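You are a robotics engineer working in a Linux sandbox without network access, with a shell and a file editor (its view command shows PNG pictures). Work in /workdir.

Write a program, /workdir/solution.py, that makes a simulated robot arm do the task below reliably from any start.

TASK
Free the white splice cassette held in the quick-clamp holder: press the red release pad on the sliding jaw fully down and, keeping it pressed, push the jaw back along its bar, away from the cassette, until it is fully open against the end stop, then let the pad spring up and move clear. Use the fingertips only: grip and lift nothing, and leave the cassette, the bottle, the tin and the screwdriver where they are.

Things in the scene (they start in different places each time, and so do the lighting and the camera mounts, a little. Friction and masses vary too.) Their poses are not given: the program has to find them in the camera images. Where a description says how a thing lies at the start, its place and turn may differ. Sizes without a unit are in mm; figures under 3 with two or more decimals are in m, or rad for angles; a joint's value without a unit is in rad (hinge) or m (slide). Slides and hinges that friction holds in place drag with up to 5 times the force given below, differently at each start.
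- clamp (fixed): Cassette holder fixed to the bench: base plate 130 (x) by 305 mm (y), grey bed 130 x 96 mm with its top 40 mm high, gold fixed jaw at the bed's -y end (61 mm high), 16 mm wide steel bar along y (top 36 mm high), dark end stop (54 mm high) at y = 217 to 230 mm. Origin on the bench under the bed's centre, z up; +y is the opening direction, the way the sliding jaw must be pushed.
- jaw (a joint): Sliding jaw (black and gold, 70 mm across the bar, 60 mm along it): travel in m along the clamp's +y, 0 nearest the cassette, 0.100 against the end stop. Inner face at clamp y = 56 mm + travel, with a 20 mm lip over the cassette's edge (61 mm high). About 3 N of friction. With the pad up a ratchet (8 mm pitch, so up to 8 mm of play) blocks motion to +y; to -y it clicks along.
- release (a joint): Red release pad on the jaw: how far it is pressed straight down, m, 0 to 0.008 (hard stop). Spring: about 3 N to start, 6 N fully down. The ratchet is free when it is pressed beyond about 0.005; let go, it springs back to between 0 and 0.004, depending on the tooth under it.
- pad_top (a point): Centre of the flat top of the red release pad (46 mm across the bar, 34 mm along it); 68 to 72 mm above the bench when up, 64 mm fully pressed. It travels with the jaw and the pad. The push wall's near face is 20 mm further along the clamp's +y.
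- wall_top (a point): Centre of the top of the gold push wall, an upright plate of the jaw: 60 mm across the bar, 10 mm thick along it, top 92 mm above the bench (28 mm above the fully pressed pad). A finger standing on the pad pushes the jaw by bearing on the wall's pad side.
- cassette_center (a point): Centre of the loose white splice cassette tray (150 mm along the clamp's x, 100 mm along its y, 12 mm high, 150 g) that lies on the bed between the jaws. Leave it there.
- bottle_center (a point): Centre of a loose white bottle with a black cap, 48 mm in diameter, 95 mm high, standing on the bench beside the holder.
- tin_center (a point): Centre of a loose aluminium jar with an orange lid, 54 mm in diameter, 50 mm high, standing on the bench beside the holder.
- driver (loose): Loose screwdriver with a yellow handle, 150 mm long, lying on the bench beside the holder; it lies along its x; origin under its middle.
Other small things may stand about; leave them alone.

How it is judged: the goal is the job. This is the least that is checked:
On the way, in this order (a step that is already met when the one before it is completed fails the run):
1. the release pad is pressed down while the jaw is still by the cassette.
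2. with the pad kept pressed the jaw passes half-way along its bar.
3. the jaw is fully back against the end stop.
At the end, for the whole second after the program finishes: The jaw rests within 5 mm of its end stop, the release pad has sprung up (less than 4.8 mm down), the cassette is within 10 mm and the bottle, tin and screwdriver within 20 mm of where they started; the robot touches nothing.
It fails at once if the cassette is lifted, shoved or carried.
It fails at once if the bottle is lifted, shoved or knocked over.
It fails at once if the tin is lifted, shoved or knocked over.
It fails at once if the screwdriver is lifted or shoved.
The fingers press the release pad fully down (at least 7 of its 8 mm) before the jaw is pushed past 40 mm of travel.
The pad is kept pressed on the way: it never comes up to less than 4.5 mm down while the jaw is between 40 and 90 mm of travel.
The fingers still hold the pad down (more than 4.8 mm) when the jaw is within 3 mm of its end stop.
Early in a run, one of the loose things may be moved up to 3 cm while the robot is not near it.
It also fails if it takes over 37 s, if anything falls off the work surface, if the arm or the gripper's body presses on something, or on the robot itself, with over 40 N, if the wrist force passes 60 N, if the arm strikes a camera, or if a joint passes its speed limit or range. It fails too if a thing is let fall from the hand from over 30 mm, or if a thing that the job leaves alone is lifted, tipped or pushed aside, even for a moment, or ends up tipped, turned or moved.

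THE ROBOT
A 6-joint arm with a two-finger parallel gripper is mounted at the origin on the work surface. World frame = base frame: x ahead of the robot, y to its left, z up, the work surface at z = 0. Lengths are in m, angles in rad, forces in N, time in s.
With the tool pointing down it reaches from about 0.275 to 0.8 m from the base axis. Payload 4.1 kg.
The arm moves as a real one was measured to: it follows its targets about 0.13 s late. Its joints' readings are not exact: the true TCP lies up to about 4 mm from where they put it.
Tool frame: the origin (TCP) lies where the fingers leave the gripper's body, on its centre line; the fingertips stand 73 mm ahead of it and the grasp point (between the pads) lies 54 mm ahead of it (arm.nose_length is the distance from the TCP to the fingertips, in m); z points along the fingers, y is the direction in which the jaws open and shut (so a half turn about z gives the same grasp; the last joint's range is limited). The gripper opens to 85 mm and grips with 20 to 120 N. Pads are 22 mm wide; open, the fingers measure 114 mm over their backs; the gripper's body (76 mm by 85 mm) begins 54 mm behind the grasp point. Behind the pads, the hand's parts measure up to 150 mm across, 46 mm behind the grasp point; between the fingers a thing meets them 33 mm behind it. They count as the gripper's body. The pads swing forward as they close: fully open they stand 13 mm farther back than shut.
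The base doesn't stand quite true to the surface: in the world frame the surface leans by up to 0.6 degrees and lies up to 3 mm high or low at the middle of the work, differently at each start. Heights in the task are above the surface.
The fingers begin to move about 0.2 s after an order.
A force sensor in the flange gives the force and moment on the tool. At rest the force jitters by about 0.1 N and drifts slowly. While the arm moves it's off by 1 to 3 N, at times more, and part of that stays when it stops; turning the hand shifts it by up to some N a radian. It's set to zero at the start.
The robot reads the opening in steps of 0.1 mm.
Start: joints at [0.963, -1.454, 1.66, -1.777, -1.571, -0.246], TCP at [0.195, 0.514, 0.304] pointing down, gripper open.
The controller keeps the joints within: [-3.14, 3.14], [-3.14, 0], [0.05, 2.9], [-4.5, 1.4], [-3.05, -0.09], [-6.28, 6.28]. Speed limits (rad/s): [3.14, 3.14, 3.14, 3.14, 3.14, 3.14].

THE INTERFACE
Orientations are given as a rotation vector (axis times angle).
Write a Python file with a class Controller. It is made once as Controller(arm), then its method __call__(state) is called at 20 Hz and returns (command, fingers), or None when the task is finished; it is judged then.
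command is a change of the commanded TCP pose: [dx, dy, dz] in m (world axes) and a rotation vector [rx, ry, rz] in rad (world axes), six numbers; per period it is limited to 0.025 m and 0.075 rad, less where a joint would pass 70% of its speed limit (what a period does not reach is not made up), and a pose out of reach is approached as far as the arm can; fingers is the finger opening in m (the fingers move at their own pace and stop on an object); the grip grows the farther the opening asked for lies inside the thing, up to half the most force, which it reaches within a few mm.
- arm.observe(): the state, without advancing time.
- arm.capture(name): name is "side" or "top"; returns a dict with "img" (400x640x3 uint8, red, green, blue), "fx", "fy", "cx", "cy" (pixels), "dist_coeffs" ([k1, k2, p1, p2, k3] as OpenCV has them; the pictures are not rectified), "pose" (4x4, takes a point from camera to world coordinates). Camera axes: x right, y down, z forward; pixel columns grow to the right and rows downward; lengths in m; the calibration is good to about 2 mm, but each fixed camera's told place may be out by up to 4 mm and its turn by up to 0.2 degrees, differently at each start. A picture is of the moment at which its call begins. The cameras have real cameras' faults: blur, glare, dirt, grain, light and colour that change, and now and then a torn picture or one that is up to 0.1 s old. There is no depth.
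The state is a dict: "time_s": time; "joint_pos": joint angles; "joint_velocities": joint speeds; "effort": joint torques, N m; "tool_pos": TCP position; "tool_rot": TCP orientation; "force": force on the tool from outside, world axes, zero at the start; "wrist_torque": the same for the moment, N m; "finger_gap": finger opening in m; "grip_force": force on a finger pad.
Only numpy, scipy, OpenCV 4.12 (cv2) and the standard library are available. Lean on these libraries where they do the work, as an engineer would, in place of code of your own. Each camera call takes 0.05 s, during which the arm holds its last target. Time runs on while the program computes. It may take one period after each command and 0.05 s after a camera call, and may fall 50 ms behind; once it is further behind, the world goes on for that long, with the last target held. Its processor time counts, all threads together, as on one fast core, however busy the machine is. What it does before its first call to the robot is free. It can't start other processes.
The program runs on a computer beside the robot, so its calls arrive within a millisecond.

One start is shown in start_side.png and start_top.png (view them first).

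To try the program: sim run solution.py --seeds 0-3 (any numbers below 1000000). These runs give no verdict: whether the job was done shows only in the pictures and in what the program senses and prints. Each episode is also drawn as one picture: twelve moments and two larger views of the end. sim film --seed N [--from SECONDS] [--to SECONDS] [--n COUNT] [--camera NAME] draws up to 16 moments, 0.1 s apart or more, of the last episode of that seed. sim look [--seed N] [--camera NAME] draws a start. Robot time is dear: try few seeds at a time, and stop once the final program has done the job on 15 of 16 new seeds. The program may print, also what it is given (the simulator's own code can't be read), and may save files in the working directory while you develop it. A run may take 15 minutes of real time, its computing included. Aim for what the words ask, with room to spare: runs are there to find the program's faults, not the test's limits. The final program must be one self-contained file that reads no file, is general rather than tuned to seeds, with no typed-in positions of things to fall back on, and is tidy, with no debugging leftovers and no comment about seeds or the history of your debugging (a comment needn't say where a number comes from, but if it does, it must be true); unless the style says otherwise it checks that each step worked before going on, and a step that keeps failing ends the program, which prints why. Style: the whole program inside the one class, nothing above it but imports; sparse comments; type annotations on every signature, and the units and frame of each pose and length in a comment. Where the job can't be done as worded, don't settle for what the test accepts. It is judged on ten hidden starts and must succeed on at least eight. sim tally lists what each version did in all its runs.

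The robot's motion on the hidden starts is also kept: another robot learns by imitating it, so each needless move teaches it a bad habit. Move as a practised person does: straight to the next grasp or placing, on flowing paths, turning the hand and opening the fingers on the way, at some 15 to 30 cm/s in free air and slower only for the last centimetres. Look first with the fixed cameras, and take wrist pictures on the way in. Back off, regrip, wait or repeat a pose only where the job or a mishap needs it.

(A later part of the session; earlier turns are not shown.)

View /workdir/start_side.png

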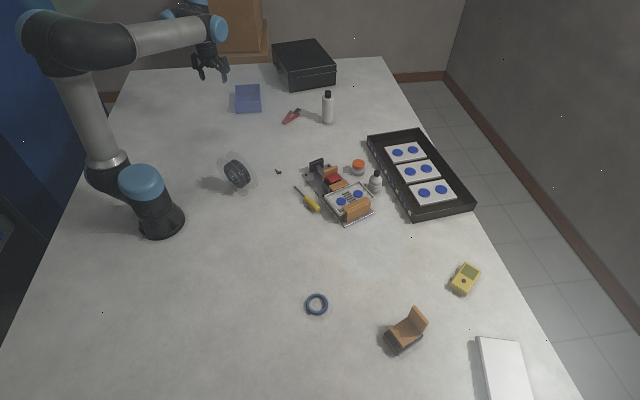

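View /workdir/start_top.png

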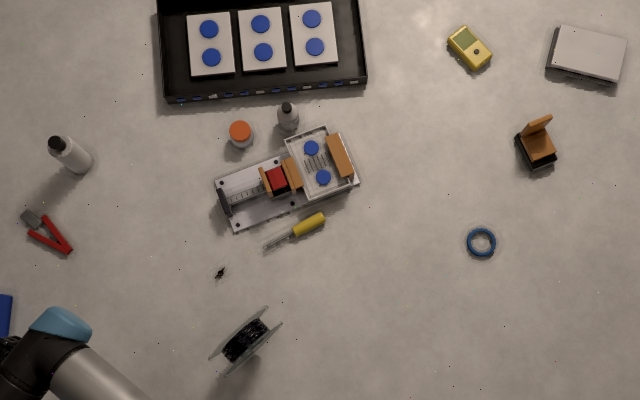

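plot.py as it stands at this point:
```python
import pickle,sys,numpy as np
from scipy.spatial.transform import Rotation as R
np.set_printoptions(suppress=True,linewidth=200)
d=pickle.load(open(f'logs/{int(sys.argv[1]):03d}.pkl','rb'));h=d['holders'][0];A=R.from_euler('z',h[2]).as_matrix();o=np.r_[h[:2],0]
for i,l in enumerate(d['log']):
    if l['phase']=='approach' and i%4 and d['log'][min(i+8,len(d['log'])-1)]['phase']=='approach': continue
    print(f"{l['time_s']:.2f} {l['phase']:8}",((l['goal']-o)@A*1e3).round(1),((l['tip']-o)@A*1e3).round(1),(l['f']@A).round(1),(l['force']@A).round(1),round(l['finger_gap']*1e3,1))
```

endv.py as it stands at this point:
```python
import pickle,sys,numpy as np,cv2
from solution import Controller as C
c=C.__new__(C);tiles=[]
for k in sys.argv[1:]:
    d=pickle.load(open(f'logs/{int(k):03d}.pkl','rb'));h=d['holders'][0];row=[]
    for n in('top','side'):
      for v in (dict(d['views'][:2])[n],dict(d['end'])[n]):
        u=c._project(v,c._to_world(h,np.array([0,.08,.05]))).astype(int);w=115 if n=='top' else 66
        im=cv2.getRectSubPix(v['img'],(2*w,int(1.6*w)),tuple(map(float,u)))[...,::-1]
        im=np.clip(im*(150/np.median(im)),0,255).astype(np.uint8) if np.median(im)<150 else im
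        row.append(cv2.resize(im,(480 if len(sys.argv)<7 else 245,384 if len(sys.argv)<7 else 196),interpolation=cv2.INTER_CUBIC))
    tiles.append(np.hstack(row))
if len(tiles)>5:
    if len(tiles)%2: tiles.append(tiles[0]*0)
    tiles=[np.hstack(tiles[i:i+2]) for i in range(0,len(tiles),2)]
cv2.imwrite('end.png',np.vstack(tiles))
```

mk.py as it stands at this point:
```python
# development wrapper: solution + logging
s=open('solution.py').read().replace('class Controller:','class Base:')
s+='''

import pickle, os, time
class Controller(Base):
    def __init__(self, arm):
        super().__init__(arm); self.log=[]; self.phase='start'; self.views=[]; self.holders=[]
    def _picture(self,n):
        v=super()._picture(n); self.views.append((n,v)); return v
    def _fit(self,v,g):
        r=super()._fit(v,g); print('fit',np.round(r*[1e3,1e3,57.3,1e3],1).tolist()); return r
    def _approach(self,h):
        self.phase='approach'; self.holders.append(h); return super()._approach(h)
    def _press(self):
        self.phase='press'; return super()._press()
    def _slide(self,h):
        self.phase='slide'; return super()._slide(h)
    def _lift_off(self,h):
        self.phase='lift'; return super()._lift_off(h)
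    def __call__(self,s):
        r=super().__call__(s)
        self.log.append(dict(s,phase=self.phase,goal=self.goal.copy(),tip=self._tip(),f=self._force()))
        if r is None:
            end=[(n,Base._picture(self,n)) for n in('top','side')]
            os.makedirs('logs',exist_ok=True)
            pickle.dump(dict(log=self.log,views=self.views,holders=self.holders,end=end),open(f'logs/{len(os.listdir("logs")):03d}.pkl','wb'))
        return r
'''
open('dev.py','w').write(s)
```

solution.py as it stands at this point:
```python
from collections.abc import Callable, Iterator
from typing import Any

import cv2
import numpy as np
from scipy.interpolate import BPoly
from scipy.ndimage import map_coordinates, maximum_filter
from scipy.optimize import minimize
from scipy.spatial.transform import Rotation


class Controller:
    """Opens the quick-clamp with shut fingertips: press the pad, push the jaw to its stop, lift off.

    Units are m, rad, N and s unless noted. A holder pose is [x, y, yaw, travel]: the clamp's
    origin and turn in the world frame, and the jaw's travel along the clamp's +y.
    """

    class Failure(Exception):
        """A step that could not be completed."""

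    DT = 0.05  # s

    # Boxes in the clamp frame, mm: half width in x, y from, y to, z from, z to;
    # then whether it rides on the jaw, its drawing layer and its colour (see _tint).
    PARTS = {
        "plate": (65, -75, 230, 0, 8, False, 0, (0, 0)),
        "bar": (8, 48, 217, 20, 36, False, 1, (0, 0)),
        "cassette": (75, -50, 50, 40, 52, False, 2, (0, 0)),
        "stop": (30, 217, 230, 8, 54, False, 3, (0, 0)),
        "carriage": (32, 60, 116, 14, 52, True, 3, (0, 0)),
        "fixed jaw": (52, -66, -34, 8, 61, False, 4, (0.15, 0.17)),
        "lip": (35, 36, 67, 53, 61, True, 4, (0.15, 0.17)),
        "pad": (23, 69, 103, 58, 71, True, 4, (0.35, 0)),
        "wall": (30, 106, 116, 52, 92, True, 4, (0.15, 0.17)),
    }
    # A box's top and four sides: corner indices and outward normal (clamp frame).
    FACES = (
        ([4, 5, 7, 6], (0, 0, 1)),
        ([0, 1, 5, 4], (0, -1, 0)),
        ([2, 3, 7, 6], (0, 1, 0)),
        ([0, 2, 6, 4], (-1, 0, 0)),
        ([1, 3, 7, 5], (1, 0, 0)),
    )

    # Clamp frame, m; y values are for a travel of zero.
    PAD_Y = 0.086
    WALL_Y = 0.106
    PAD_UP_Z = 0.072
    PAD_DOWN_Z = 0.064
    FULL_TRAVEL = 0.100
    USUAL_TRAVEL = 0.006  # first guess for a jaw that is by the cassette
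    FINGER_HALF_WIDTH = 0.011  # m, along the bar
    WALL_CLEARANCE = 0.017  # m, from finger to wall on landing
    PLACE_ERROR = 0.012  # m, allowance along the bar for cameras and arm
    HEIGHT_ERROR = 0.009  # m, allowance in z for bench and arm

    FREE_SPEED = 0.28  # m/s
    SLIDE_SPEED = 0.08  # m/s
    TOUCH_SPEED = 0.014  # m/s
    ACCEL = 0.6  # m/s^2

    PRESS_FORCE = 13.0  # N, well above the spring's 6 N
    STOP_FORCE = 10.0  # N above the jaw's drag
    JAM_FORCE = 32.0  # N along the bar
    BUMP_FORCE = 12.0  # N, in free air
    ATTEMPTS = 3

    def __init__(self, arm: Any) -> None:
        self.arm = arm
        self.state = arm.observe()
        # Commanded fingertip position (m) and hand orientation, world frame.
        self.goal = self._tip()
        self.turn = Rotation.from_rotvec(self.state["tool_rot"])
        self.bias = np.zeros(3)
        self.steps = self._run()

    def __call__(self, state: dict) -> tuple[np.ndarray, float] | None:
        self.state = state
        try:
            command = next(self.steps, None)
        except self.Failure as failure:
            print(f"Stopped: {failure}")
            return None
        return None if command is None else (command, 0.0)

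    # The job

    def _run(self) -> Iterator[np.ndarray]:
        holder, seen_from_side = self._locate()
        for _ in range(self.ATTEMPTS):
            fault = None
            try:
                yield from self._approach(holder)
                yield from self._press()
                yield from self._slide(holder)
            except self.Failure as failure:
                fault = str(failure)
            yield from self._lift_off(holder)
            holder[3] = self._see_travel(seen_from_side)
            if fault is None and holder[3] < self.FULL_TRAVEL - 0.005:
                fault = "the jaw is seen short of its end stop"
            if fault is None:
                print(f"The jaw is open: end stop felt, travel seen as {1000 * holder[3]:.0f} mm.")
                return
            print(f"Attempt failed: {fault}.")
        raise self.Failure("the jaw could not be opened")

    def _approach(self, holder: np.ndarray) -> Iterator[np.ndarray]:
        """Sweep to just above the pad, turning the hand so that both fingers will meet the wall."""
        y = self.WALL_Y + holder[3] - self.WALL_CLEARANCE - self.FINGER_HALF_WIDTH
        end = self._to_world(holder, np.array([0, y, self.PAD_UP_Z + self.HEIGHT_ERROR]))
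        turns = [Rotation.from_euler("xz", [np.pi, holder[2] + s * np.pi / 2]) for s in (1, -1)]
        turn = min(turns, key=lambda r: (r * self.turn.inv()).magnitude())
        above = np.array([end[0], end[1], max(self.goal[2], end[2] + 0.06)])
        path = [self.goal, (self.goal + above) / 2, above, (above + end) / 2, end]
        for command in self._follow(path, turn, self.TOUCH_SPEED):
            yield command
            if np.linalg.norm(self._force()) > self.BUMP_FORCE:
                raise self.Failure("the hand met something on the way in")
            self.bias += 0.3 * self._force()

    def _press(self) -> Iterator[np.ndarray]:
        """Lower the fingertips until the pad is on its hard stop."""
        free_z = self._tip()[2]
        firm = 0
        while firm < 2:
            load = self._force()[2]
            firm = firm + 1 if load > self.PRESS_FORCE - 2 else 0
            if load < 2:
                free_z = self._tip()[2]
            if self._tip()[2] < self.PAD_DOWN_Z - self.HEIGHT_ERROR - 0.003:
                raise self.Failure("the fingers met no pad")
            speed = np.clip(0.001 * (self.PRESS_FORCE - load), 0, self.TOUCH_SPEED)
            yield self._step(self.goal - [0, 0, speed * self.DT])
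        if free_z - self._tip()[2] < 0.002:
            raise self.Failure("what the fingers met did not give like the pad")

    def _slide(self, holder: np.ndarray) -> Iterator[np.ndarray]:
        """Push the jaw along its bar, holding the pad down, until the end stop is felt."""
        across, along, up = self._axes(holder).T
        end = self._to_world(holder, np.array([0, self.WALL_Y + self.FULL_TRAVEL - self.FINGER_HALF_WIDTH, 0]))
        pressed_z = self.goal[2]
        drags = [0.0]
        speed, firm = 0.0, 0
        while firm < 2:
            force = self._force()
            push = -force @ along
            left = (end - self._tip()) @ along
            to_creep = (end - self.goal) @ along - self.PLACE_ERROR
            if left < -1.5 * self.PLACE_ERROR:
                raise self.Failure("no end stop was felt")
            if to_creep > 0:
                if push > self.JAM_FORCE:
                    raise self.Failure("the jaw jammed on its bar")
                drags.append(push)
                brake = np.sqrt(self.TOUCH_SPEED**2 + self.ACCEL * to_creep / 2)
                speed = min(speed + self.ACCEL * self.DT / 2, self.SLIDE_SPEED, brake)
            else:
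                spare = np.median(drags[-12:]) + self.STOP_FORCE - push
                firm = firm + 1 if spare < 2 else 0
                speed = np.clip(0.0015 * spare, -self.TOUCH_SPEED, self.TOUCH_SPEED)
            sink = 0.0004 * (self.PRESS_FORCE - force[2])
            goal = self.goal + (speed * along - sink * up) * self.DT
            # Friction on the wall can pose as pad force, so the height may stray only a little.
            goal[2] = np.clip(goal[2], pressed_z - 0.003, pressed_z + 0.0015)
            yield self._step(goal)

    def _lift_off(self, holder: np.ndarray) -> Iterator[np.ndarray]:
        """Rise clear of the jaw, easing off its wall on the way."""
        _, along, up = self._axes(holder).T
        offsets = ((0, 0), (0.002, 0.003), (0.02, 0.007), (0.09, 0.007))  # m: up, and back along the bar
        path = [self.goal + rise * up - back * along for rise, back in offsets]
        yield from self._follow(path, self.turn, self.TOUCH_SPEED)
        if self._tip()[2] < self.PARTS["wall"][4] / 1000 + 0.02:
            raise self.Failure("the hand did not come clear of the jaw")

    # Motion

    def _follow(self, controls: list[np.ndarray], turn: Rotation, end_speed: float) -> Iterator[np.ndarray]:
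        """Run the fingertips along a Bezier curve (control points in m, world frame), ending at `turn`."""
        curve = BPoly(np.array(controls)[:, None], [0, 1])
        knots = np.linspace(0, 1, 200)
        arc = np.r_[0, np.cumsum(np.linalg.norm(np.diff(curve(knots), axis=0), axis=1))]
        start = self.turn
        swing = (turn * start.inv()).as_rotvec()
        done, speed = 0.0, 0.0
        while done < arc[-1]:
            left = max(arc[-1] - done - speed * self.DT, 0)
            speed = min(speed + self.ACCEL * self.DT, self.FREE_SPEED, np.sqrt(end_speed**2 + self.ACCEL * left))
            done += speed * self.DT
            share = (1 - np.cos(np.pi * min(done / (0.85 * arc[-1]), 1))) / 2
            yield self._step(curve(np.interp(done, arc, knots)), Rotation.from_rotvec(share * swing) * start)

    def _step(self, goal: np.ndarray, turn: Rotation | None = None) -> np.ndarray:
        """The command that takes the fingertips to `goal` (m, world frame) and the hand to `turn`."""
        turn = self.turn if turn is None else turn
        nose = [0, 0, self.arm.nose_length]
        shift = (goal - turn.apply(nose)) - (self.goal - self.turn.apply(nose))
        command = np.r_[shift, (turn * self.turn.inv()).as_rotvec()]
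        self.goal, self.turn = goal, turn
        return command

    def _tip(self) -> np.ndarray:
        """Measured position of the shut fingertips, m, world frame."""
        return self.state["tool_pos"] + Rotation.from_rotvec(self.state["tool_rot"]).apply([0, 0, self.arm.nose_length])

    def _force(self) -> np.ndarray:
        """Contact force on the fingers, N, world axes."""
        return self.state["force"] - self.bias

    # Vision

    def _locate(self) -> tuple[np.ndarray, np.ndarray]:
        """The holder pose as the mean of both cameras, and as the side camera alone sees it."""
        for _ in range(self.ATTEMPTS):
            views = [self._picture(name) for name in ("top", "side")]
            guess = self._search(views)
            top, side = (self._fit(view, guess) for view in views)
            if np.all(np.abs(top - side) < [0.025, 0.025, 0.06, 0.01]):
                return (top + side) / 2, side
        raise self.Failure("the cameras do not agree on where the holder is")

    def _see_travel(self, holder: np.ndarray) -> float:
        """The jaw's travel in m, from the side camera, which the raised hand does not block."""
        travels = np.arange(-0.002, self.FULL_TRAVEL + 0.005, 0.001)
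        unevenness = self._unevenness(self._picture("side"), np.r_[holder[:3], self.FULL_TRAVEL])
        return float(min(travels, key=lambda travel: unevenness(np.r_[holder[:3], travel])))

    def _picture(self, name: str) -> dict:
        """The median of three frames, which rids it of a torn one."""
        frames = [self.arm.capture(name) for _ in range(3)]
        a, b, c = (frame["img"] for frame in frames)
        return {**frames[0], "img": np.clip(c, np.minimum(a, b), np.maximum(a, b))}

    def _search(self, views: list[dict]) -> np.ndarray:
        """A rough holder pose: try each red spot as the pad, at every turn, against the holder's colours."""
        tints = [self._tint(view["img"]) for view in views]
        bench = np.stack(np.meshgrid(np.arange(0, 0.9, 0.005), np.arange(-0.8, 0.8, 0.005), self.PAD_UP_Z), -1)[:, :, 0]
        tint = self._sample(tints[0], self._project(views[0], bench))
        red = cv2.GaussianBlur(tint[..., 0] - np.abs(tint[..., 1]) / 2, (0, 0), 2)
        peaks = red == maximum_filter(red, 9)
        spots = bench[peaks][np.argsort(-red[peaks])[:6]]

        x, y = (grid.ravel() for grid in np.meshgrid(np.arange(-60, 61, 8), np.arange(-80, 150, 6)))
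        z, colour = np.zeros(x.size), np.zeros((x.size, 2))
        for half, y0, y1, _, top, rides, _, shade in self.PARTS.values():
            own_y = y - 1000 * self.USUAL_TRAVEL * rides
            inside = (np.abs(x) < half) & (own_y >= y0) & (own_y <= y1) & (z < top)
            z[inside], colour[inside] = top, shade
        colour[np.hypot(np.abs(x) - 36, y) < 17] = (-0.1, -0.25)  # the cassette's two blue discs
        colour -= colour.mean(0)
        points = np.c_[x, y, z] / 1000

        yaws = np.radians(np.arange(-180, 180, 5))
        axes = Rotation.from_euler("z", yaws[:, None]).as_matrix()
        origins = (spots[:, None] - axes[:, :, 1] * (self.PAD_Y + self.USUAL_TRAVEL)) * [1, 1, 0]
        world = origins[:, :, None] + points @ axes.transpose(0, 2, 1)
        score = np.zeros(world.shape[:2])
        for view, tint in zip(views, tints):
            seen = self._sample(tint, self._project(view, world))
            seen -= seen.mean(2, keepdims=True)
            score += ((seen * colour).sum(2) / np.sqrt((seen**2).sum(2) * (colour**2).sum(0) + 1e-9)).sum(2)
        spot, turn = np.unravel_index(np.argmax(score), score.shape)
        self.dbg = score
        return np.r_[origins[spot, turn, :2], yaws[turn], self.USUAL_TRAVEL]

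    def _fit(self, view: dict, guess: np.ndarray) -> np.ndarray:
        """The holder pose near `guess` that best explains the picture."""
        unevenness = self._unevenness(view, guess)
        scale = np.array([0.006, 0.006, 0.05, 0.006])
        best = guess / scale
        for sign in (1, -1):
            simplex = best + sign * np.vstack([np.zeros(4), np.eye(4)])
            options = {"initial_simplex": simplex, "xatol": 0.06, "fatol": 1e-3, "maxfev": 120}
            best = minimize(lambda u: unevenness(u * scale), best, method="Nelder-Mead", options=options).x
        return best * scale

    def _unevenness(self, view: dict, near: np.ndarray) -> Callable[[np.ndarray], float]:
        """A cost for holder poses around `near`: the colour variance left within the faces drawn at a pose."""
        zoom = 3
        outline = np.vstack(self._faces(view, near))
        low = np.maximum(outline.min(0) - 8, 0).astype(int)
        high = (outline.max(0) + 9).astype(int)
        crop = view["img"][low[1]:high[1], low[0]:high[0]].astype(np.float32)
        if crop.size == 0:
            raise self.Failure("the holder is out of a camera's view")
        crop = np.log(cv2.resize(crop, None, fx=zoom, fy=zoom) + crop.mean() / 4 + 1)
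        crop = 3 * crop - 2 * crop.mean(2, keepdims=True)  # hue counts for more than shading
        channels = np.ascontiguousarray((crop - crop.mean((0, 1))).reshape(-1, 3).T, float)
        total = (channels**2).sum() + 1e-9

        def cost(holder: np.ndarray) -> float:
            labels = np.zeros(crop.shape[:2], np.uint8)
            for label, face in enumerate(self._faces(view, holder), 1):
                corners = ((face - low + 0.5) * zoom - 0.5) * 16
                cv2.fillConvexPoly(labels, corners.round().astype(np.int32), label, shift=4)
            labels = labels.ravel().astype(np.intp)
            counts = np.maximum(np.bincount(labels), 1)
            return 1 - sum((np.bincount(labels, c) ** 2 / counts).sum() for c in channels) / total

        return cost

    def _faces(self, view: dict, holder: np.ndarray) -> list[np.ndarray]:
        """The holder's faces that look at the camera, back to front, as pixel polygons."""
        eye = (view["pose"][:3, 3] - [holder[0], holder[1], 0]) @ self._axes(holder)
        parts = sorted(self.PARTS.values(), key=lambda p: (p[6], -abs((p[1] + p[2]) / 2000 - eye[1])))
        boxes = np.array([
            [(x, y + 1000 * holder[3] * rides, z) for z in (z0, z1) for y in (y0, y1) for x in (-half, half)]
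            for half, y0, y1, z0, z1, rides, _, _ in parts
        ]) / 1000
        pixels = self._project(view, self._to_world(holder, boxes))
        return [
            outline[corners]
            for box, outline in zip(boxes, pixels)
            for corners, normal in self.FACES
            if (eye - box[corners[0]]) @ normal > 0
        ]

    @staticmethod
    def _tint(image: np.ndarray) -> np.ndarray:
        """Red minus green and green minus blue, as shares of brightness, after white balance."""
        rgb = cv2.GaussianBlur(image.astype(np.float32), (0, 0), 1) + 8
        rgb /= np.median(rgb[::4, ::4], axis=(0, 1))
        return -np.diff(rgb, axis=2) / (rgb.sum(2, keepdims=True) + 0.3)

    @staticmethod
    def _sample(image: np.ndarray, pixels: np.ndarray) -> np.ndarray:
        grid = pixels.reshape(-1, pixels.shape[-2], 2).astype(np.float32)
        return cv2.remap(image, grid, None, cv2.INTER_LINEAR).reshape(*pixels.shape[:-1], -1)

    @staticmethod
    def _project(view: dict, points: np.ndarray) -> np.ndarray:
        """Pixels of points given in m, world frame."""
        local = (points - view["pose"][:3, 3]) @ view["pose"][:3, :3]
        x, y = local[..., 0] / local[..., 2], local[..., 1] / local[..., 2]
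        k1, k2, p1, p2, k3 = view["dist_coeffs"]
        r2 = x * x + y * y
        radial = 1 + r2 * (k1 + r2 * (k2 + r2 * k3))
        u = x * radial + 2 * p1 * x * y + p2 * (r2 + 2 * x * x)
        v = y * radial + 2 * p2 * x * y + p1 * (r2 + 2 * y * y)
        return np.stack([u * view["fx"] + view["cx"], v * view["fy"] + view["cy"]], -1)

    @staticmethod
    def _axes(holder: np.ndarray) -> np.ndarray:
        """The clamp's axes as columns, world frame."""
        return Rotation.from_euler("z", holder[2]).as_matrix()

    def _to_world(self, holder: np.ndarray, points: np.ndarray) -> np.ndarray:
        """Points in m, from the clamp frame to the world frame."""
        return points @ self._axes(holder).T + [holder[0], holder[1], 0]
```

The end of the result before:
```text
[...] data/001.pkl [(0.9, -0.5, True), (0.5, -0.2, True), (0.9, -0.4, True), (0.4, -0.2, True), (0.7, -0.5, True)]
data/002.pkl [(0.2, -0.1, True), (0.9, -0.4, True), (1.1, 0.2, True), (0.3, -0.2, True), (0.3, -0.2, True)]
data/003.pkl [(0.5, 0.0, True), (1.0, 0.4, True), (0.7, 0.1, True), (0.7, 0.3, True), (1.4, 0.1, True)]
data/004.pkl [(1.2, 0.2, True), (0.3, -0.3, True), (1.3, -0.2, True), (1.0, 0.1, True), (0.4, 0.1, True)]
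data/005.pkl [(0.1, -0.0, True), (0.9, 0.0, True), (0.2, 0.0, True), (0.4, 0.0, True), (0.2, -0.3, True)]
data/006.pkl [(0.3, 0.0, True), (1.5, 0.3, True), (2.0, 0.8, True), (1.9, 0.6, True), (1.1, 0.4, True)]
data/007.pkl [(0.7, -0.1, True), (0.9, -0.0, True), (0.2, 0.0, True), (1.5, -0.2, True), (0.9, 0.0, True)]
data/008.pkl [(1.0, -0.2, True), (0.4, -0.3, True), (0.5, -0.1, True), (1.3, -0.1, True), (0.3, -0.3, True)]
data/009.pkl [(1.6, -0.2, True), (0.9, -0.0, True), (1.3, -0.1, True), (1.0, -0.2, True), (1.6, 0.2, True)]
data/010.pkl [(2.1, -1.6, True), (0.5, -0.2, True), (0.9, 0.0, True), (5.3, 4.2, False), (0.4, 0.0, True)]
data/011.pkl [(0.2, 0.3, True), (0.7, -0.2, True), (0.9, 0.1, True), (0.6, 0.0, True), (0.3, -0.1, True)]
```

```bash
cd /workdir; sed -i '/self.dbg = score/d; s/\[0.025, 0.025, 0.06, 0.01\]/[0.025, 0.025, 0.08, 0.01]/' solution.py; python3 mk.py
cat > summ.py <<'E'
import pickle,sys,numpy as np
from scipy.spatial.transform import Rotation as R
for k in sys.argv[1:]:
    d=pickle.load(open(f'logs/{int(k):03d}.pkl','rb'));h=d['holders'][0];A=R.from_euler('z',h[2]).as_matrix();o=np.r_[h[:2],0]
    g=lambda p:(np.array([(l['tip']-o)@A*1e3 for l in d['log'] if l['phase']==p]),np.array([l['f']@A for l in d['log'] if l['phase']==p]))
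    pa,fa=g('approach');pp,fp=g('press');ps,fs=g('slide');pl,fl=g('lift')
    c=pp[np.where(fp[:,2]<2)[0][-1],2];mid=ps[:,1]>ps[0,1]+30
    print(k,f"n={len(d['holders'])} airF {np.linalg.norm(fa,axis=1).max():.1f} touch {c:.1f} bottom {pp[-1,2]:.1f} slide z {ps[:,2].min():.1f}..{ps[:,2].max():.1f} Fz all {fs[:,2].min():.1f}..{fs[:,2].max():.1f} mid>={fs[mid,2].min():.1f} Fx {abs(fs[:,0]).max():.1f} drag {np.median(-fs[:,1]):.1f} maxpush {max(-fs[:,1].min(),-fl[:,1].min()):.1f} end-195 {ps[-1,1]-195:.1f} liftFz {fl[:,2].min():.1f} T {d['log'][-1]['time_s']:.1f}")
E
sim run dev.py --seeds 8-8;sim run dev.py --seeds 10-11; python3 summ.py 1 2 3; python3 endv.py 1 2 3
```

View /workdir/end.png

```text
seed 8: ran (11.47 s, 0.42 s of it while the program computed)
  peaks (forces smoothed over 0.04 s; joint_speed as a share of its limit): {'wrist_N': 29.15, 'joint_speed': 0.37}
  printed:
    fit [520.7, -86.8, 17.4, -0.1]
    fit [517.8, -92.1, 17.3, -1.6]
    The jaw is open: end stop felt, travel seen as 95 mm.
seed 8 drawn, picture: /workdir/pics/film_14_8.png
1 run
seed 10: ran (11.24 s, 0.39 s of it while the program computed)
  peaks (forces smoothed over 0.04 s; joint_speed as a share of its limit): {'wrist_N': 35.38, 'joint_speed': 0.2}
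  printed:
    fit [545.3, -140.6, -24.0, 10.4]
    fit [546.4, -135.7, -24.0, 11.1]
    The jaw is open: end stop felt, travel seen as 99 mm.
seed 11: ran (11.44 s, 0.34 s of it while the program computed)
  peaks (forces smoothed over 0.04 s; joint_speed as a share of its limit): {'wrist_N': 31.58, 'joint_speed': 0.3}
  printed:
    fit [488.6, -78.3, 0.1, 0.9]
    fit [494.3, -78.2, -0.0, -0.7]
    The jaw is open: end stop felt, travel seen as 95 mm.
seed 10 drawn, picture: /workdir/pics/film_16_10.png
seed 11 drawn, picture: /workdir/pics/film_16_11.png
2 run
1 n=1 airF 1.4 touch 69.9 bottom 64.5 slide z 64.2..64.6 Fz all 7.0..22.1 mid>=7.5 Fx 8.0 drag 11.1 maxpush 28.3 end-195 4.5 liftFz -8.5 T 9.7
2 n=1 airF 1.5 touch 67.3 bottom 61.3 slide z 60.9..61.5 Fz all 6.8..24.1 mid>=11.6 Fx 9.5 drag 11.9 maxpush 29.0 end-195 2.8 liftFz -7.0 T 9.7
3 n=1 airF 1.0 touch 71.8 bottom 66.0 slide z 65.9..66.1 Fz all 7.5..19.6 mid>=11.8 Fx 8.8 drag 12.9 maxpush 30.2 end-195 1.4 liftFz -4.8 T 9.4
```

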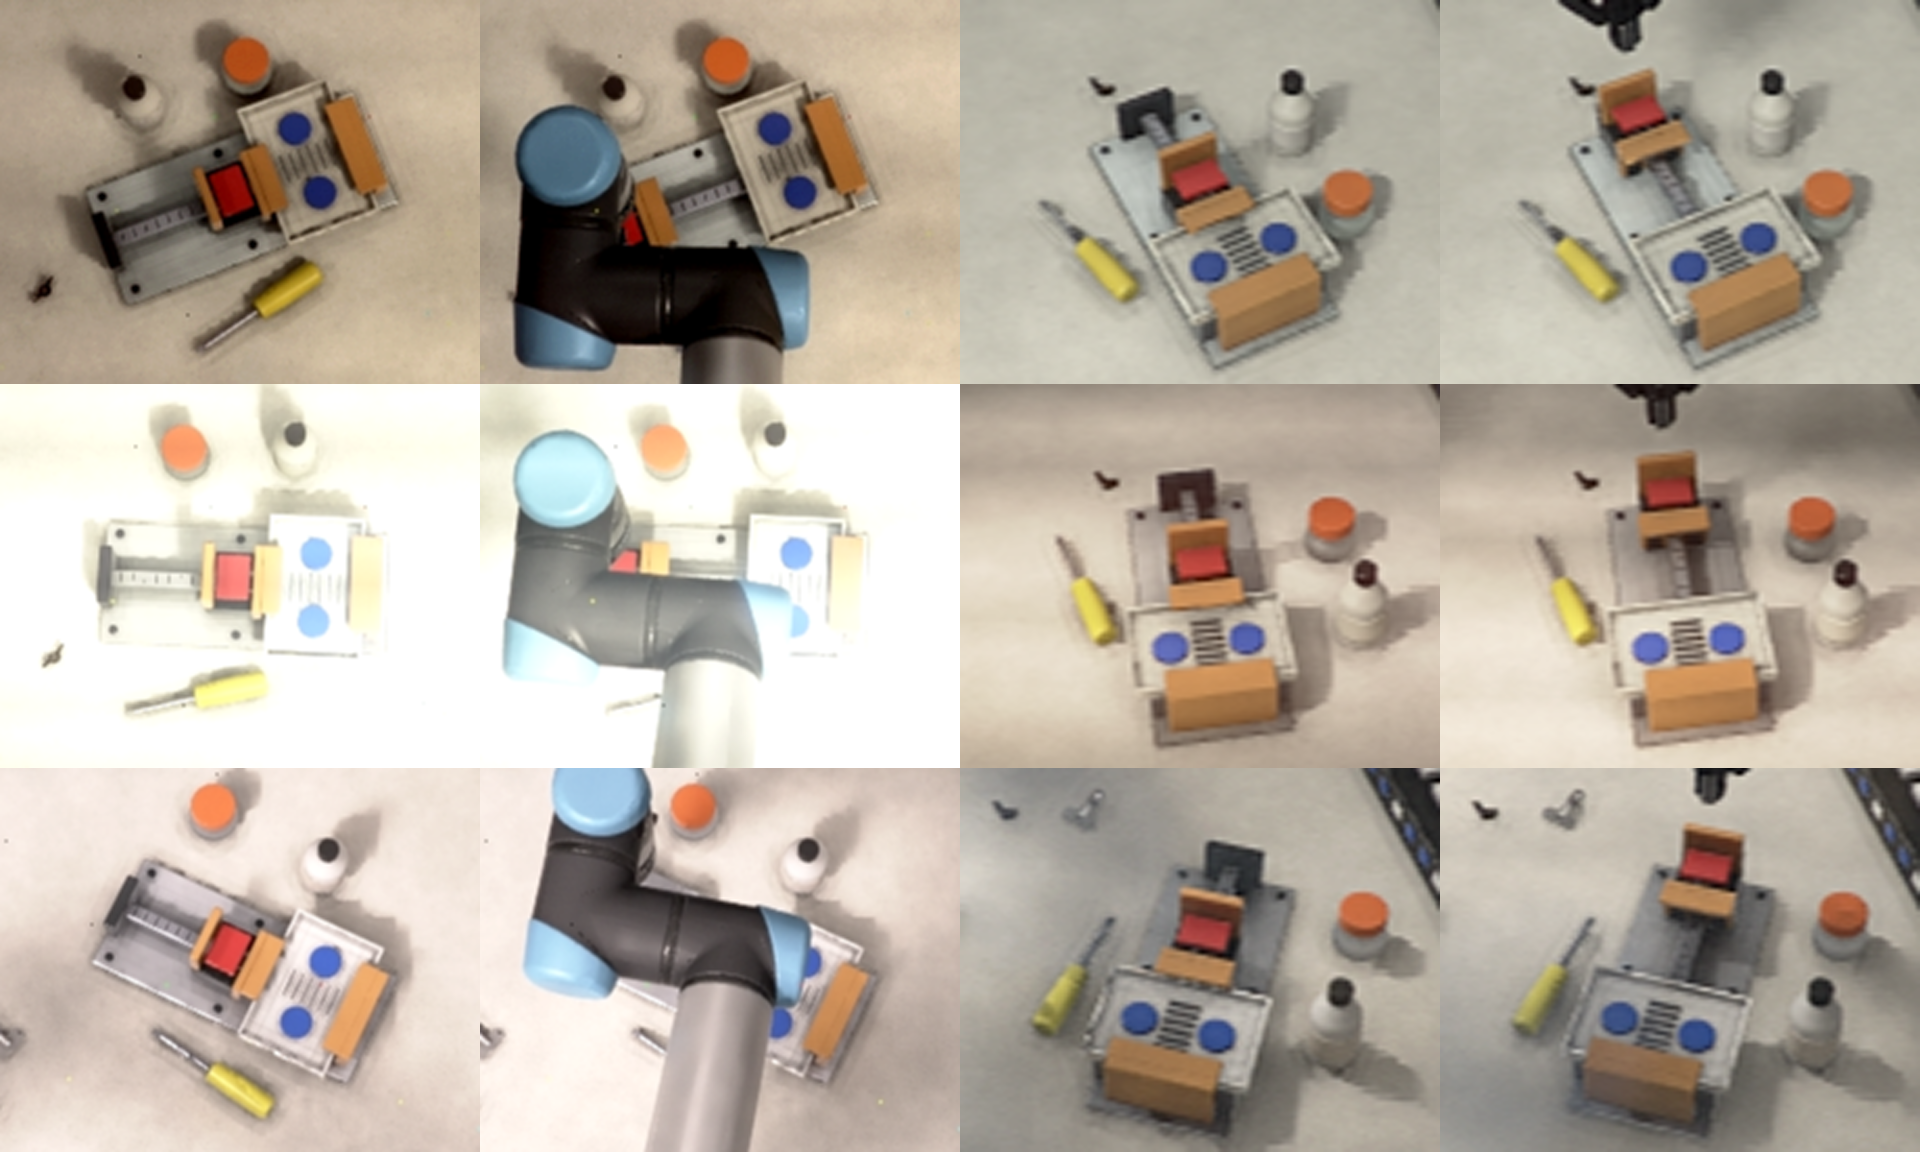

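```bash
cd /workdir; cat > chk.py <<'E'
import pickle,sys,numpy as np,cv2
from solution import Controller as C
c=C.__new__(C);rows=[]
for k in sys.argv[1:]:
    d=pickle.load(open(f'logs/{int(k):03d}.pkl','rb'));h=d['holders'][0];V=dict(d['views'][:2]);E=dict(d['end']);row=[]
    for n in('top','side'):
        p=c._fit(V[n],h)
        y,x=np.meshgrid(np.arange(20,240,.25),np.arange(-40,40,.25))
        P=c._project(V[n],c._to_world(p,np.dstack([x,y,0*x+61])/1e3)).astype(np.float32)
        ims=[]
        for v in(V[n],E[n]):
            im=cv2.remap(v['img'],P,None,cv2.INTER_CUBIC)[...,::-1];im=np.clip(im*(230/np.percentile(im,99)),0,255).astype(np.uint8)[::2].copy()
            for yy in(36,67,136,167,217): cv2.line(im,((yy-20)*4,0),((yy-20)*4,160),(0,255,0))
            ims.append(im)
        row.append(np.vstack(ims))
        if n=='side':
            q=c._fit(E[n],np.r_[p[:3],.1]);print(k,(p*1e3).round(1),(q*1e3).round(1))
    rows.append(np.hstack(row))
cv2.imwrite('chk.png',np.vstack(rows))
E
python3 chk.py 0 1 2 3; python3 plot.py 3 | tail -36 | head -20
```

View /workdir/chk.png

```text
0 [ 541.6 -123.4   31.     2.4] [ 542.1 -123.7   38.3   97.1]
1 [518.6 -92.3 321.  106.9] [518.5 -92.  306.   95.5]
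2 [495.5 -78.9  -3.4 102.7] [495.3 -76.8   1.8  93.8]
3 [ 547.1 -135.6 -432.6   77.1] [ 547.6 -136.4 -416.6   98.7]
7.68 slide    [  0.  191.1  65.2] [  0.6 187.6  66.1] [ -4.1 -12.9  12.8] [ -4.1 -12.7  12.8] -0.0
7.73 slide    [  0.  191.8  65.2] [  0.6 188.3  66.1] [ -4.5 -12.7  13.1] [ -4.5 -12.4  13.1] -0.0
7.78 slide    [  0.  192.5  65.2] [  0.6 189.   66.1] [ -4.4 -12.7  13. ] [ -4.4 -12.5  13. ] -0.0
7.83 slide    [  0.  193.2  65.2] [  0.6 189.7  66.1] [ -4.2 -13.   12.7] [ -4.2 -12.7  12.7] -0.0
7.88 slide    [  0.  193.9  65.2] [  0.6 190.4  66.1] [ -4.4 -13.2  13.2] [ -4.4 -12.9  13.1] -0.0
7.93 slide    [  0.  194.6  65.2] [  0.6 191.1  66.1] [ -4.3 -13.   13. ] [ -4.3 -12.8  13. ] -0.0
7.98 slide    [  0.  195.3  65.2] [  0.6 191.8  66.1] [ -4.4 -13.3  13.1] [ -4.4 -13.   13.1] -0.0
8.03 slide    [  0.  196.   65.2] [  0.6 192.5  66.1] [ -4.5 -13.   13. ] [ -4.5 -12.8  13. ] -0.0
8.08 slide    [  0.  196.7  65.2] [  0.6 193.2  66.1] [ -4.2 -12.8  13.1] [ -4.2 -12.6  13.1] -0.0
8.13 slide    [  0.  197.4  65.2] [  0.6 193.9  66.1] [ -4.8 -12.8  13.2] [ -4.8 -12.6  13.1] -0.0
8.18 slide    [  0.  198.1  65.3] [  0.6 194.6  66.1] [ -4.7 -12.4  13.5] [ -4.7 -12.2  13.5] -0.0
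8.23 slide    [  0.  198.8  65.3] [  0.6 195.3  66.1] [ -4.7 -12.7  13.2] [ -4.7 -12.5  13.2] -0.0
8.28 slide    [  0.  199.5  65.3] [  0.6 196.   66.1] [ -4.8 -13.8  13.3] [ -4.8 -13.5  13.3] -0.0
8.33 slide    [  0.  199.5  65.3] [  0.6 196.2  66.1] [ -7.1 -22.1  16.2] [ -7.1 -21.8  16.2] -0.0
8.38 slide    [  0.  199.2  65.4] [  0.6 196.4  66.1] [ -8.5 -27.3  17.9] [ -8.5 -27.1  17.9] -0.0
8.43 lift     [  0.  198.3  66.6] [  0.6 196.5  66.1] [ -9.4 -30.2  18.6] [ -9.4 -29.9  18.6] -0.0
8.48 lift     [  0.  197.2  69.4] [  0.6 196.4  66.1] [ -8.8 -30.   17.1] [ -8.8 -29.8  17.1] -0.0
8.53 lift     [  0.  196.1  73.7] [  0.6 196.2  66.3] [ -4.1 -25.2   6.4] [ -4.1 -24.9   6.4] -0.0
8.58 lift     [  0.  195.2  79.7] [  0.4 196.   66.8] [  3.8 -15.2  -4.8] [  3.8 -15.   -4.8] -0.0
8.63 lift     [  0.  194.4  87.1] [  0.3 195.8  69. ] [ 2.2 -8.6 -0.8] [ 2.2 -8.4 -0.8] -0.0
```

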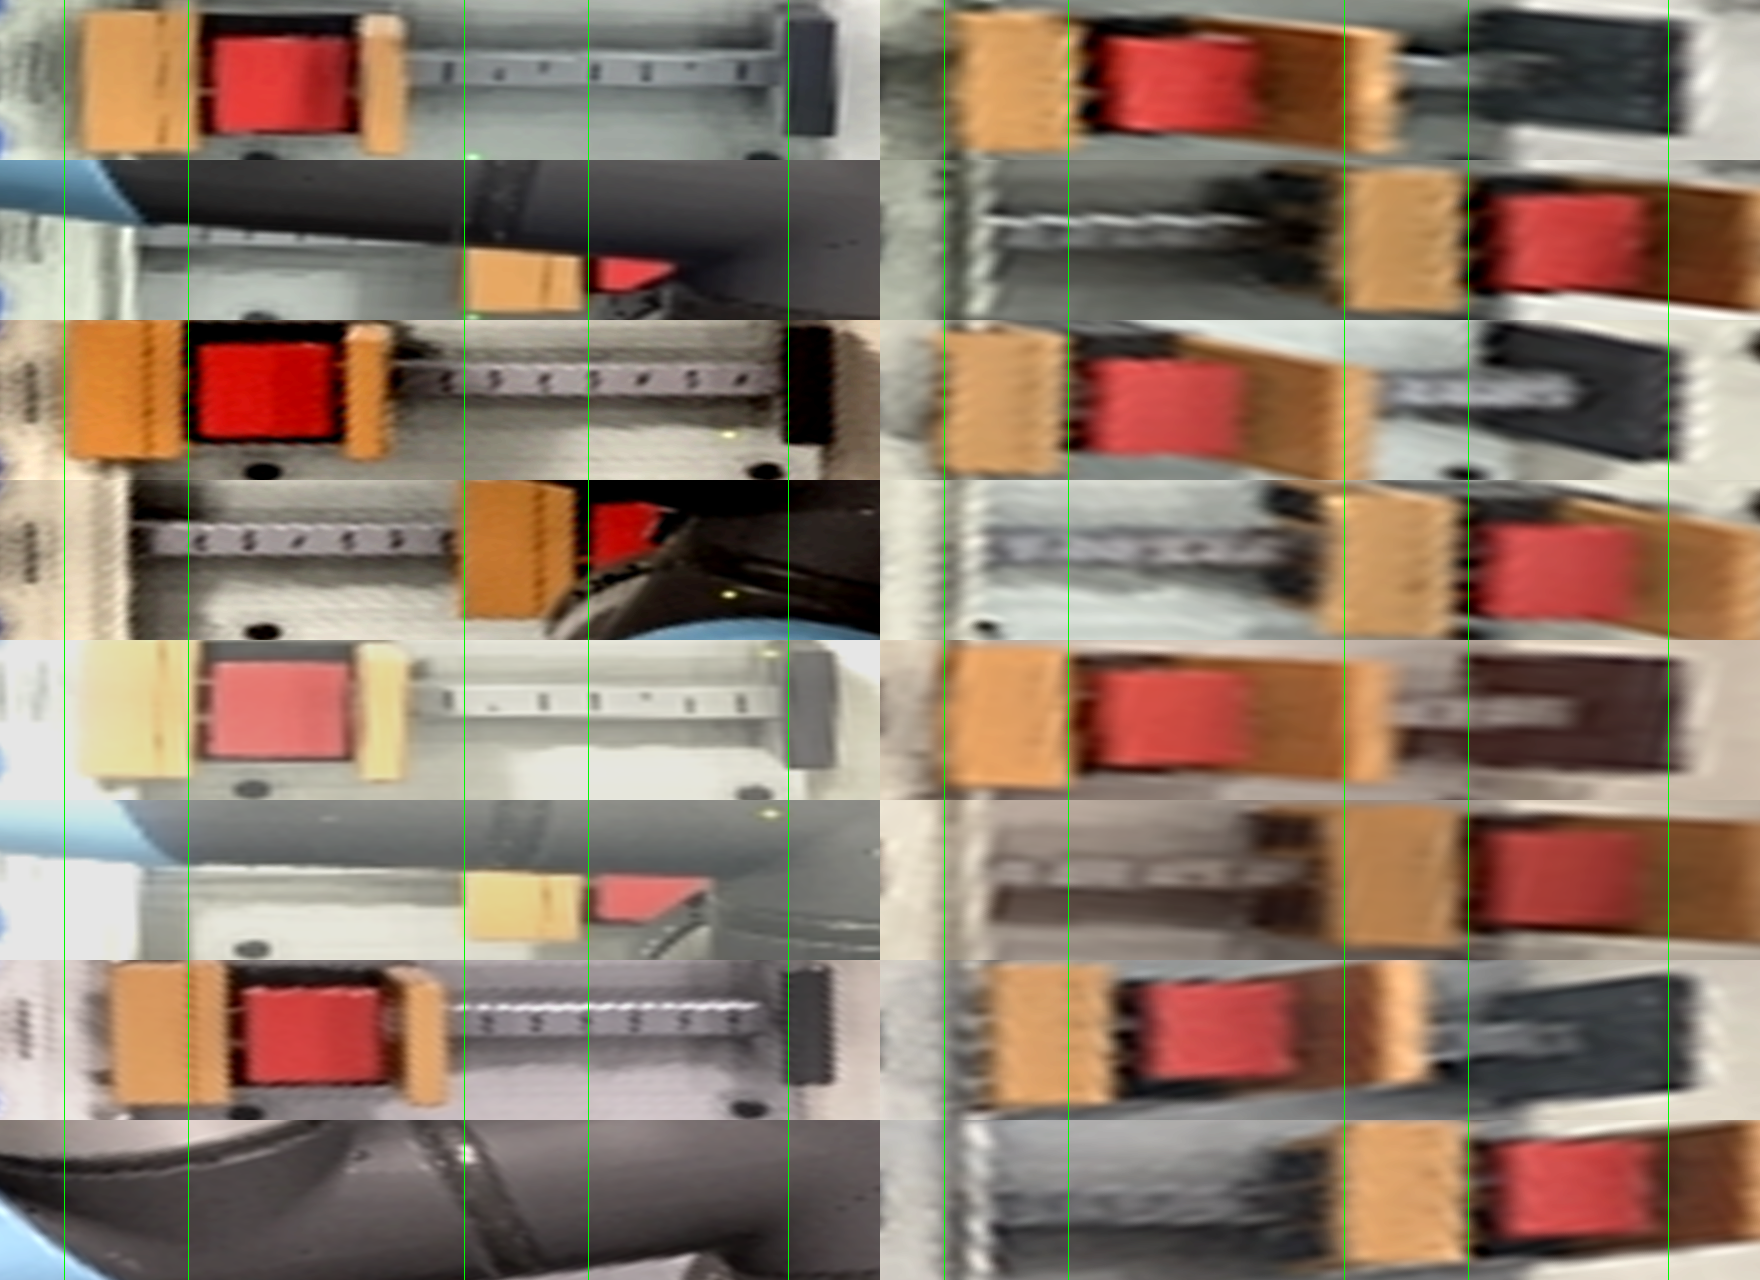

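```bash
cd /workdir; sed -i 's/(52, -66, -34, 8, 61/(52, -64, -32, 8, 61/; s/(35, 36, 67, 53/(35, 36, 66, 53/' solution.py
sed -i 's/self.holders.append(h)/self.holders.append(h.copy())/' mk.py
cat > chk2.py <<'E'
import pickle,sys,numpy as np
from solution import Controller as C
np.set_printoptions(suppress=True)
c=C.__new__(C)
for k in sys.argv[1:]:
    d=pickle.load(open(f'logs/{int(k):03d}.pkl','rb'));V=dict(d['views'][:2]);E=dict(d['end'])
    c._picture=lambda n:V[n];h,s=c._locate();c._picture=lambda n:E[n]
    print(k,(h*1e3).round(1),(s*1e3).round(1),round(c._see_travel(s)*1e3))
E
python3 chk2.py 0 1 2 3
```

```text
0 [ 540.1 -118.4   36.1    4.5] [ 542.  -125.1   37.3    4.6] 99
1 [520.  -90.7 304.3   0.7] [518.5 -93.5 303.9  -0.1] 97
2 [491.3 -79.8   0.6   2.2] [494.3 -80.3   0.    1.8] 98
3 [ 545.2 -139.4 -423.2   12.3] [ 545.8 -137.2 -420.2   13.1] 100
```

```bash
cd /workdir; python3 - <<'E'
s=open('solution.py').read()
def rep(a,b):
    global s
    assert s.count(a)==1,a
    s=s.replace(a,b)
rep("self.FULL_TRAVEL - 0.005:","self.FULL_TRAVEL - self.SIGHT_ERROR:")
rep("    HEIGHT_ERROR = 0.009  # m, allowance in z for bench and arm\n","    HEIGHT_ERROR = 0.009  # m, allowance in z for bench and arm\n    SIGHT_ERROR = 0.007  # m, allowance for the travel seen in a picture\n")
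rep("TOUCH_SPEED = 0.014","TOUCH_SPEED = 0.013")
rep("        pressed_z = self.goal[2]\n","        pressed_goal_z, pressed_tip_z = self.goal[2], self._tip()[2]\n")
rep("pressed_z - 0.003, pressed_z + 0.0015","pressed_goal_z - 0.003, pressed_goal_z + 0.0015")
rep("            if left < -1.5","            if self._tip()[2] > pressed_tip_z + 0.002:\n                raise self.Failure(\"the fingers did not keep the pad down\")\n            if left < -1.5")
rep("        self.bias = np.zeros(3)\n","        self.bias = np.zeros(3)  # N, world axes: what the sensor reads in free air\n")
rep("    def _follow(self, controls: list[np.ndarray], turn: Rotation, end_speed: float)","    def _follow(self, controls: list[np.ndarray], turn: Rotation)")
rep("self._follow(path, turn, self.TOUCH_SPEED)","self._follow(path, turn)")
rep("self._follow(path, self.turn, self.TOUCH_SPEED)","self._follow(path, self.turn)")
rep("            speed = min(speed + self.ACCEL * self.DT, self.FREE_SPEED, np.sqrt(end_speed**2 + self.ACCEL * left))","            brake = np.sqrt(self.TOUCH_SPEED**2 + self.ACCEL * left)\n            speed = min(speed + self.ACCEL * self.DT, self.FREE_SPEED, brake)")
rep("        bench = np.stack(np.meshgrid(np.arange(0, 0.9, 0.005), np.arange(-0.8, 0.8, 0.005), self.PAD_UP_Z), -1)[:, :, 0]\n","        reach = np.meshgrid(np.arange(0, 0.9, 0.005), np.arange(-0.8, 0.8, 0.005), self.PAD_UP_Z)\n        bench = np.stack(reach, -1)[:, :, 0]  # m, world frame\n")
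rep("        x, y = (grid.ravel()","        # The holder's height and colour on a grid, mm, clamp frame.\n        x, y = (grid.ravel()")
rep("        end = self._to_world(holder, np.array([0, self.WALL_Y + self.FULL_TRAVEL - self.FINGER_HALF_WIDTH, 0]))\n","        end_y = self.WALL_Y + self.FULL_TRAVEL - self.FINGER_HALF_WIDTH\n        end = self._to_world(holder, np.array([0, end_y, 0]))\n")
rep("across, along, up = self._axes(holder).T\n        end_y","_, along, up = self._axes(holder).T\n        end_y")
rep("np.ndarray) -> np.ndarray:\n        grid = pixels","np.ndarray) -> np.ndarray:\n        \"\"\"The image's values at an array of pixels.\"\"\"\n        grid = pixels")
open('solution.py','w').write(s)
E
sed -n 1,225p solution.py; sim run solution.py --seeds 100-103
```

```text
from collections.abc import Callable, Iterator
from typing import Any

import cv2
import numpy as np
from scipy.interpolate import BPoly
from scipy.ndimage import map_coordinates, maximum_filter
from scipy.optimize import minimize
from scipy.spatial.transform import Rotation


class Controller:
    """Opens the quick-clamp with shut fingertips: press the pad, push the jaw to its stop, lift off.

    Units are m, rad, N and s unless noted. A holder pose is [x, y, yaw, travel]: the clamp's
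    origin and turn in the world frame, and the jaw's travel along the clamp's +y.
    """

    class Failure(Exception):
        """A step that could not be completed."""

    DT = 0.05  # s

    # Boxes in the clamp frame, mm: half width in x, y from, y to, z from, z to;
    # then whether it rides on the jaw, its drawing layer and its colour (see _tint).
    PARTS = {
        "plate": (65, -75, 230, 0, 8, False, 0, (0, 0)),
        "bar": (8, 48, 217, 20, 36, False, 1, (0, 0)),
        "cassette": (75, -50, 50, 40, 52, False, 2, (0, 0)),
        "stop": (30, 217, 230, 8, 54, False, 3, (0, 0)),
        "carriage": (32, 60, 116, 14, 52, True, 3, (0, 0)),
        "fixed jaw": (52, -64, -32, 8, 61, False, 4, (0.15, 0.17)),
        "lip": (35, 36, 66, 53, 61, True, 4, (0.15, 0.17)),
        "pad": (23, 69, 103, 58, 71, True, 4, (0.35, 0)),
        "wall": (30, 106, 116, 52, 92, True, 4, (0.15, 0.17)),
    }
    # A box's top and four sides: corner indices and outward normal (clamp frame).
    FACES = (
        ([4, 5, 7, 6], (0, 0, 1)),
        ([0, 1, 5, 4], (0, -1, 0)),
        ([2, 3, 7, 6], (0, 1, 0)),
        ([0, 2, 6, 4], (-1, 0, 0)),
        ([1, 3, 7, 5], (1, 0, 0)),
    )

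    # Clamp frame, m; y values are for a travel of zero.
    PAD_Y = 0.086
    WALL_Y = 0.106
    PAD_UP_Z = 0.072
    PAD_DOWN_Z = 0.064
    FULL_TRAVEL = 0.100
    USUAL_TRAVEL = 0.006  # first guess for a jaw that is by the cassette
    FINGER_HALF_WIDTH = 0.011  # m, along the bar
    WALL_CLEARANCE = 0.017  # m, from finger to wall on landing
    PLACE_ERROR = 0.012  # m, allowance along the bar for cameras and arm
    HEIGHT_ERROR = 0.009  # m, allowance in z for bench and arm
    SIGHT_ERROR = 0.007  # m, allowance for the travel seen in a picture

    FREE_SPEED = 0.28  # m/s
    SLIDE_SPEED = 0.08  # m/s
    TOUCH_SPEED = 0.013  # m/s
    ACCEL = 0.6  # m/s^2

    PRESS_FORCE = 13.0  # N, well above the spring's 6 N
    STOP_FORCE = 10.0  # N above the jaw's drag
    JAM_FORCE = 32.0  # N along the bar
    BUMP_FORCE = 12.0  # N, in free air
    ATTEMPTS = 3

    def __init__(self, arm: Any) -> None:
        self.arm = arm
        self.state = arm.observe()
        # Commanded fingertip position (m) and hand orientation, world frame.
        self.goal = self._tip()
        self.turn = Rotation.from_rotvec(self.state["tool_rot"])
        self.bias = np.zeros(3)  # N, world axes: what the sensor reads in free air
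        self.steps = self._run()

    def __call__(self, state: dict) -> tuple[np.ndarray, float] | None:
        self.state = state
        try:
            command = next(self.steps, None)
        except self.Failure as failure:
            print(f"Stopped: {failure}")
            return None
        return None if command is None else (command, 0.0)

    # The job

    def _run(self) -> Iterator[np.ndarray]:
        holder, seen_from_side = self._locate()
        for _ in range(self.ATTEMPTS):
            fault = None
            try:
                yield from self._approach(holder)
                yield from self._press()
                yield from self._slide(holder)
            except self.Failure as failure:
                fault = str(failure)
            yield from self._lift_off(holder)
            holder[3] = self._see_travel(seen_from_side)
            if fault is None and holder[3] < self.FULL_TRAVEL - self.SIGHT_ERROR:
                fault = "the jaw is seen short of its end stop"
            if fault is None:
                print(f"The jaw is open: end stop felt, travel seen as {1000 * holder[3]:.0f} mm.")
                return
            print(f"Attempt failed: {fault}.")
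        raise self.Failure("the jaw could not be opened")

    def _approach(self, holder: np.ndarray) -> Iterator[np.ndarray]:
        """Sweep to just above the pad, turning the hand so that both fingers will meet the wall."""
        y = self.WALL_Y + holder[3] - self.WALL_CLEARANCE - self.FINGER_HALF_WIDTH
        end = self._to_world(holder, np.array([0, y, self.PAD_UP_Z + self.HEIGHT_ERROR]))
        turns = [Rotation.from_euler("xz", [np.pi, holder[2] + s * np.pi / 2]) for s in (1, -1)]
        turn = min(turns, key=lambda r: (r * self.turn.inv()).magnitude())
        above = np.array([end[0], end[1], max(self.goal[2], end[2] + 0.06)])
        path = [self.goal, (self.goal + above) / 2, above, (above + end) / 2, end]
        for command in self._follow(path, turn):
            yield command
            if np.linalg.norm(self._force()) > self.BUMP_FORCE:
                raise self.Failure("the hand met something on the way in")
            self.bias += 0.3 * self._force()

    def _press(self) -> Iterator[np.ndarray]:
        """Lower the fingertips until the pad is on its hard stop."""
        free_z = self._tip()[2]
        firm = 0
        while firm < 2:
            load = self._force()[2]
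            firm = firm + 1 if load > self.PRESS_FORCE - 2 else 0
            if load < 2:
                free_z = self._tip()[2]
            if self._tip()[2] < self.PAD_DOWN_Z - self.HEIGHT_ERROR - 0.003:
                raise self.Failure("the fingers met no pad")
            speed = np.clip(0.001 * (self.PRESS_FORCE - load), 0, self.TOUCH_SPEED)
            yield self._step(self.goal - [0, 0, speed * self.DT])
        if free_z - self._tip()[2] < 0.002:
            raise self.Failure("what the fingers met did not give like the pad")

    def _slide(self, holder: np.ndarray) -> Iterator[np.ndarray]:
        """Push the jaw along its bar, holding the pad down, until the end stop is felt."""
        _, along, up = self._axes(holder).T
        end_y = self.WALL_Y + self.FULL_TRAVEL - self.FINGER_HALF_WIDTH
        end = self._to_world(holder, np.array([0, end_y, 0]))
        pressed_goal_z, pressed_tip_z = self.goal[2], self._tip()[2]
        drags = [0.0]
        speed, firm = 0.0, 0
        while firm < 2:
            force = self._force()
            push = -force @ along
            left = (end - self._tip()) @ along
            to_creep = (end - self.goal) @ along - self.PLACE_ERROR
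            if self._tip()[2] > pressed_tip_z + 0.002:
                raise self.Failure("the fingers did not keep the pad down")
            if left < -1.5 * self.PLACE_ERROR:
                raise self.Failure("no end stop was felt")
            if to_creep > 0:
                if push > self.JAM_FORCE:
                    raise self.Failure("the jaw jammed on its bar")
                drags.append(push)
                brake = np.sqrt(self.TOUCH_SPEED**2 + self.ACCEL * to_creep / 2)
                speed = min(speed + self.ACCEL * self.DT / 2, self.SLIDE_SPEED, brake)
            else:
                spare = np.median(drags[-12:]) + self.STOP_FORCE - push
                firm = firm + 1 if spare < 2 else 0
                speed = np.clip(0.0015 * spare, -self.TOUCH_SPEED, self.TOUCH_SPEED)
            sink = 0.0004 * (self.PRESS_FORCE - force[2])
            goal = self.goal + (speed * along - sink * up) * self.DT
            # Friction on the wall can pose as pad force, so the height may stray only a little.
            goal[2] = np.clip(goal[2], pressed_goal_z - 0.003, pressed_goal_z + 0.0015)
            yield self._step(goal)

    def _lift_off(self, holder: np.ndarray) -> Iterator[np.ndarray]:
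        """Rise clear of the jaw, easing off its wall on the way."""
        _, along, up = self._axes(holder).T
        offsets = ((0, 0), (0.002, 0.003), (0.02, 0.007), (0.09, 0.007))  # m: up, and back along the bar
        path = [self.goal + rise * up - back * along for rise, back in offsets]
        yield from self._follow(path, self.turn)
        if self._tip()[2] < self.PARTS["wall"][4] / 1000 + 0.02:
            raise self.Failure("the hand did not come clear of the jaw")

    # Motion

    def _follow(self, controls: list[np.ndarray], turn: Rotation) -> Iterator[np.ndarray]:
        """Run the fingertips along a Bezier curve (control points in m, world frame), ending at `turn`."""
        curve = BPoly(np.array(controls)[:, None], [0, 1])
        knots = np.linspace(0, 1, 200)
        arc = np.r_[0, np.cumsum(np.linalg.norm(np.diff(curve(knots), axis=0), axis=1))]
        start = self.turn
        swing = (turn * start.inv()).as_rotvec()
        done, speed = 0.0, 0.0
        while done < arc[-1]:
            left = max(arc[-1] - done - speed * self.DT, 0)
            brake = np.sqrt(self.TOUCH_SPEED**2 + self.ACCEL * left)
            speed = min(speed + self.ACCEL * self.DT, self.FREE_SPEED, brake)
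            done += speed * self.DT
            share = (1 - np.cos(np.pi * min(done / (0.85 * arc[-1]), 1))) / 2
            yield self._step(curve(np.interp(done, arc, knots)), Rotation.from_rotvec(share * swing) * start)

    def _step(self, goal: np.ndarray, turn: Rotation | None = None) -> np.ndarray:
        """The command that takes the fingertips to `goal` (m, world frame) and the hand to `turn`."""
        turn = self.turn if turn is None else turn
        nose = [0, 0, self.arm.nose_length]
        shift = (goal - turn.apply(nose)) - (self.goal - self.turn.apply(nose))
        command = np.r_[shift, (turn * self.turn.inv()).as_rotvec()]
        self.goal, self.turn = goal, turn
        return command

    def _tip(self) -> np.ndarray:
        """Measured position of the shut fingertips, m, world frame."""
        return self.state["tool_pos"] + Rotation.from_rotvec(self.state["tool_rot"]).apply([0, 0, self.arm.nose_length])

    def _force(self) -> np.ndarray:
        """Contact force on the fingers, N, world axes."""
        return self.state["force"] - self.bias

    # Vision

    def _locate(self) -> tuple[np.ndarray, np.ndarray]:
        """The holder pose as the mean of both cameras, and as the side camera alone sees it."""
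        for _ in range(self.ATTEMPTS):
            views = [self._picture(name) for name in ("top", "side")]
            guess = self._search(views)
            top, side = (self._fit(view, guess) for view in views)
            if np.all(np.abs(top - side) < [0.025, 0.025, 0.08, 0.01]):
seed 100: ran (11.76 s, 0.66 s of it while the program computed)
  peaks (forces smoothed over 0.04 s; joint_speed as a share of its limit): {'wrist_N': 37.87, 'joint_speed': 0.2}
  printed:
    The jaw is open: end stop felt, travel seen as 97 mm.
seed 101: ran (13.69 s, 0.84 s of it while the program computed)
  peaks (forces smoothed over 0.04 s; joint_speed as a share of its limit): {'wrist_N': 21.6, 'joint_speed': 0.36}
  printed:
    The jaw is open: end stop felt, travel seen as 98 mm.
seed 102: ran (12.54 s, 0.69 s of it while the program computed)
  peaks (forces smoothed over 0.04 s; joint_speed as a share of its limit): {'wrist_N': 26.93, 'joint_speed': 0.25}
  printed:
    The jaw is open: end stop felt, travel seen as 98 mm.
seed 103: ran (12.01 s, 0.91 s of it while the program computed)
  peaks (forces smoothed over 0.04 s; joint_speed as a share of its limit): {'wrist_N': 33.06, 'joint_speed': 0.28}
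  printed:
    The jaw is open: end stop felt, travel seen as 100 mm.
seed 100 drawn, picture: /workdir/pics/film_20_100.png
seed 101 drawn, picture: /workdir/pics/film_20_101.png
seed 102 drawn, picture: /workdir/pics/film_20_102.png
seed 103 drawn, picture: /workdir/pics/film_20_103.png
4 run
```

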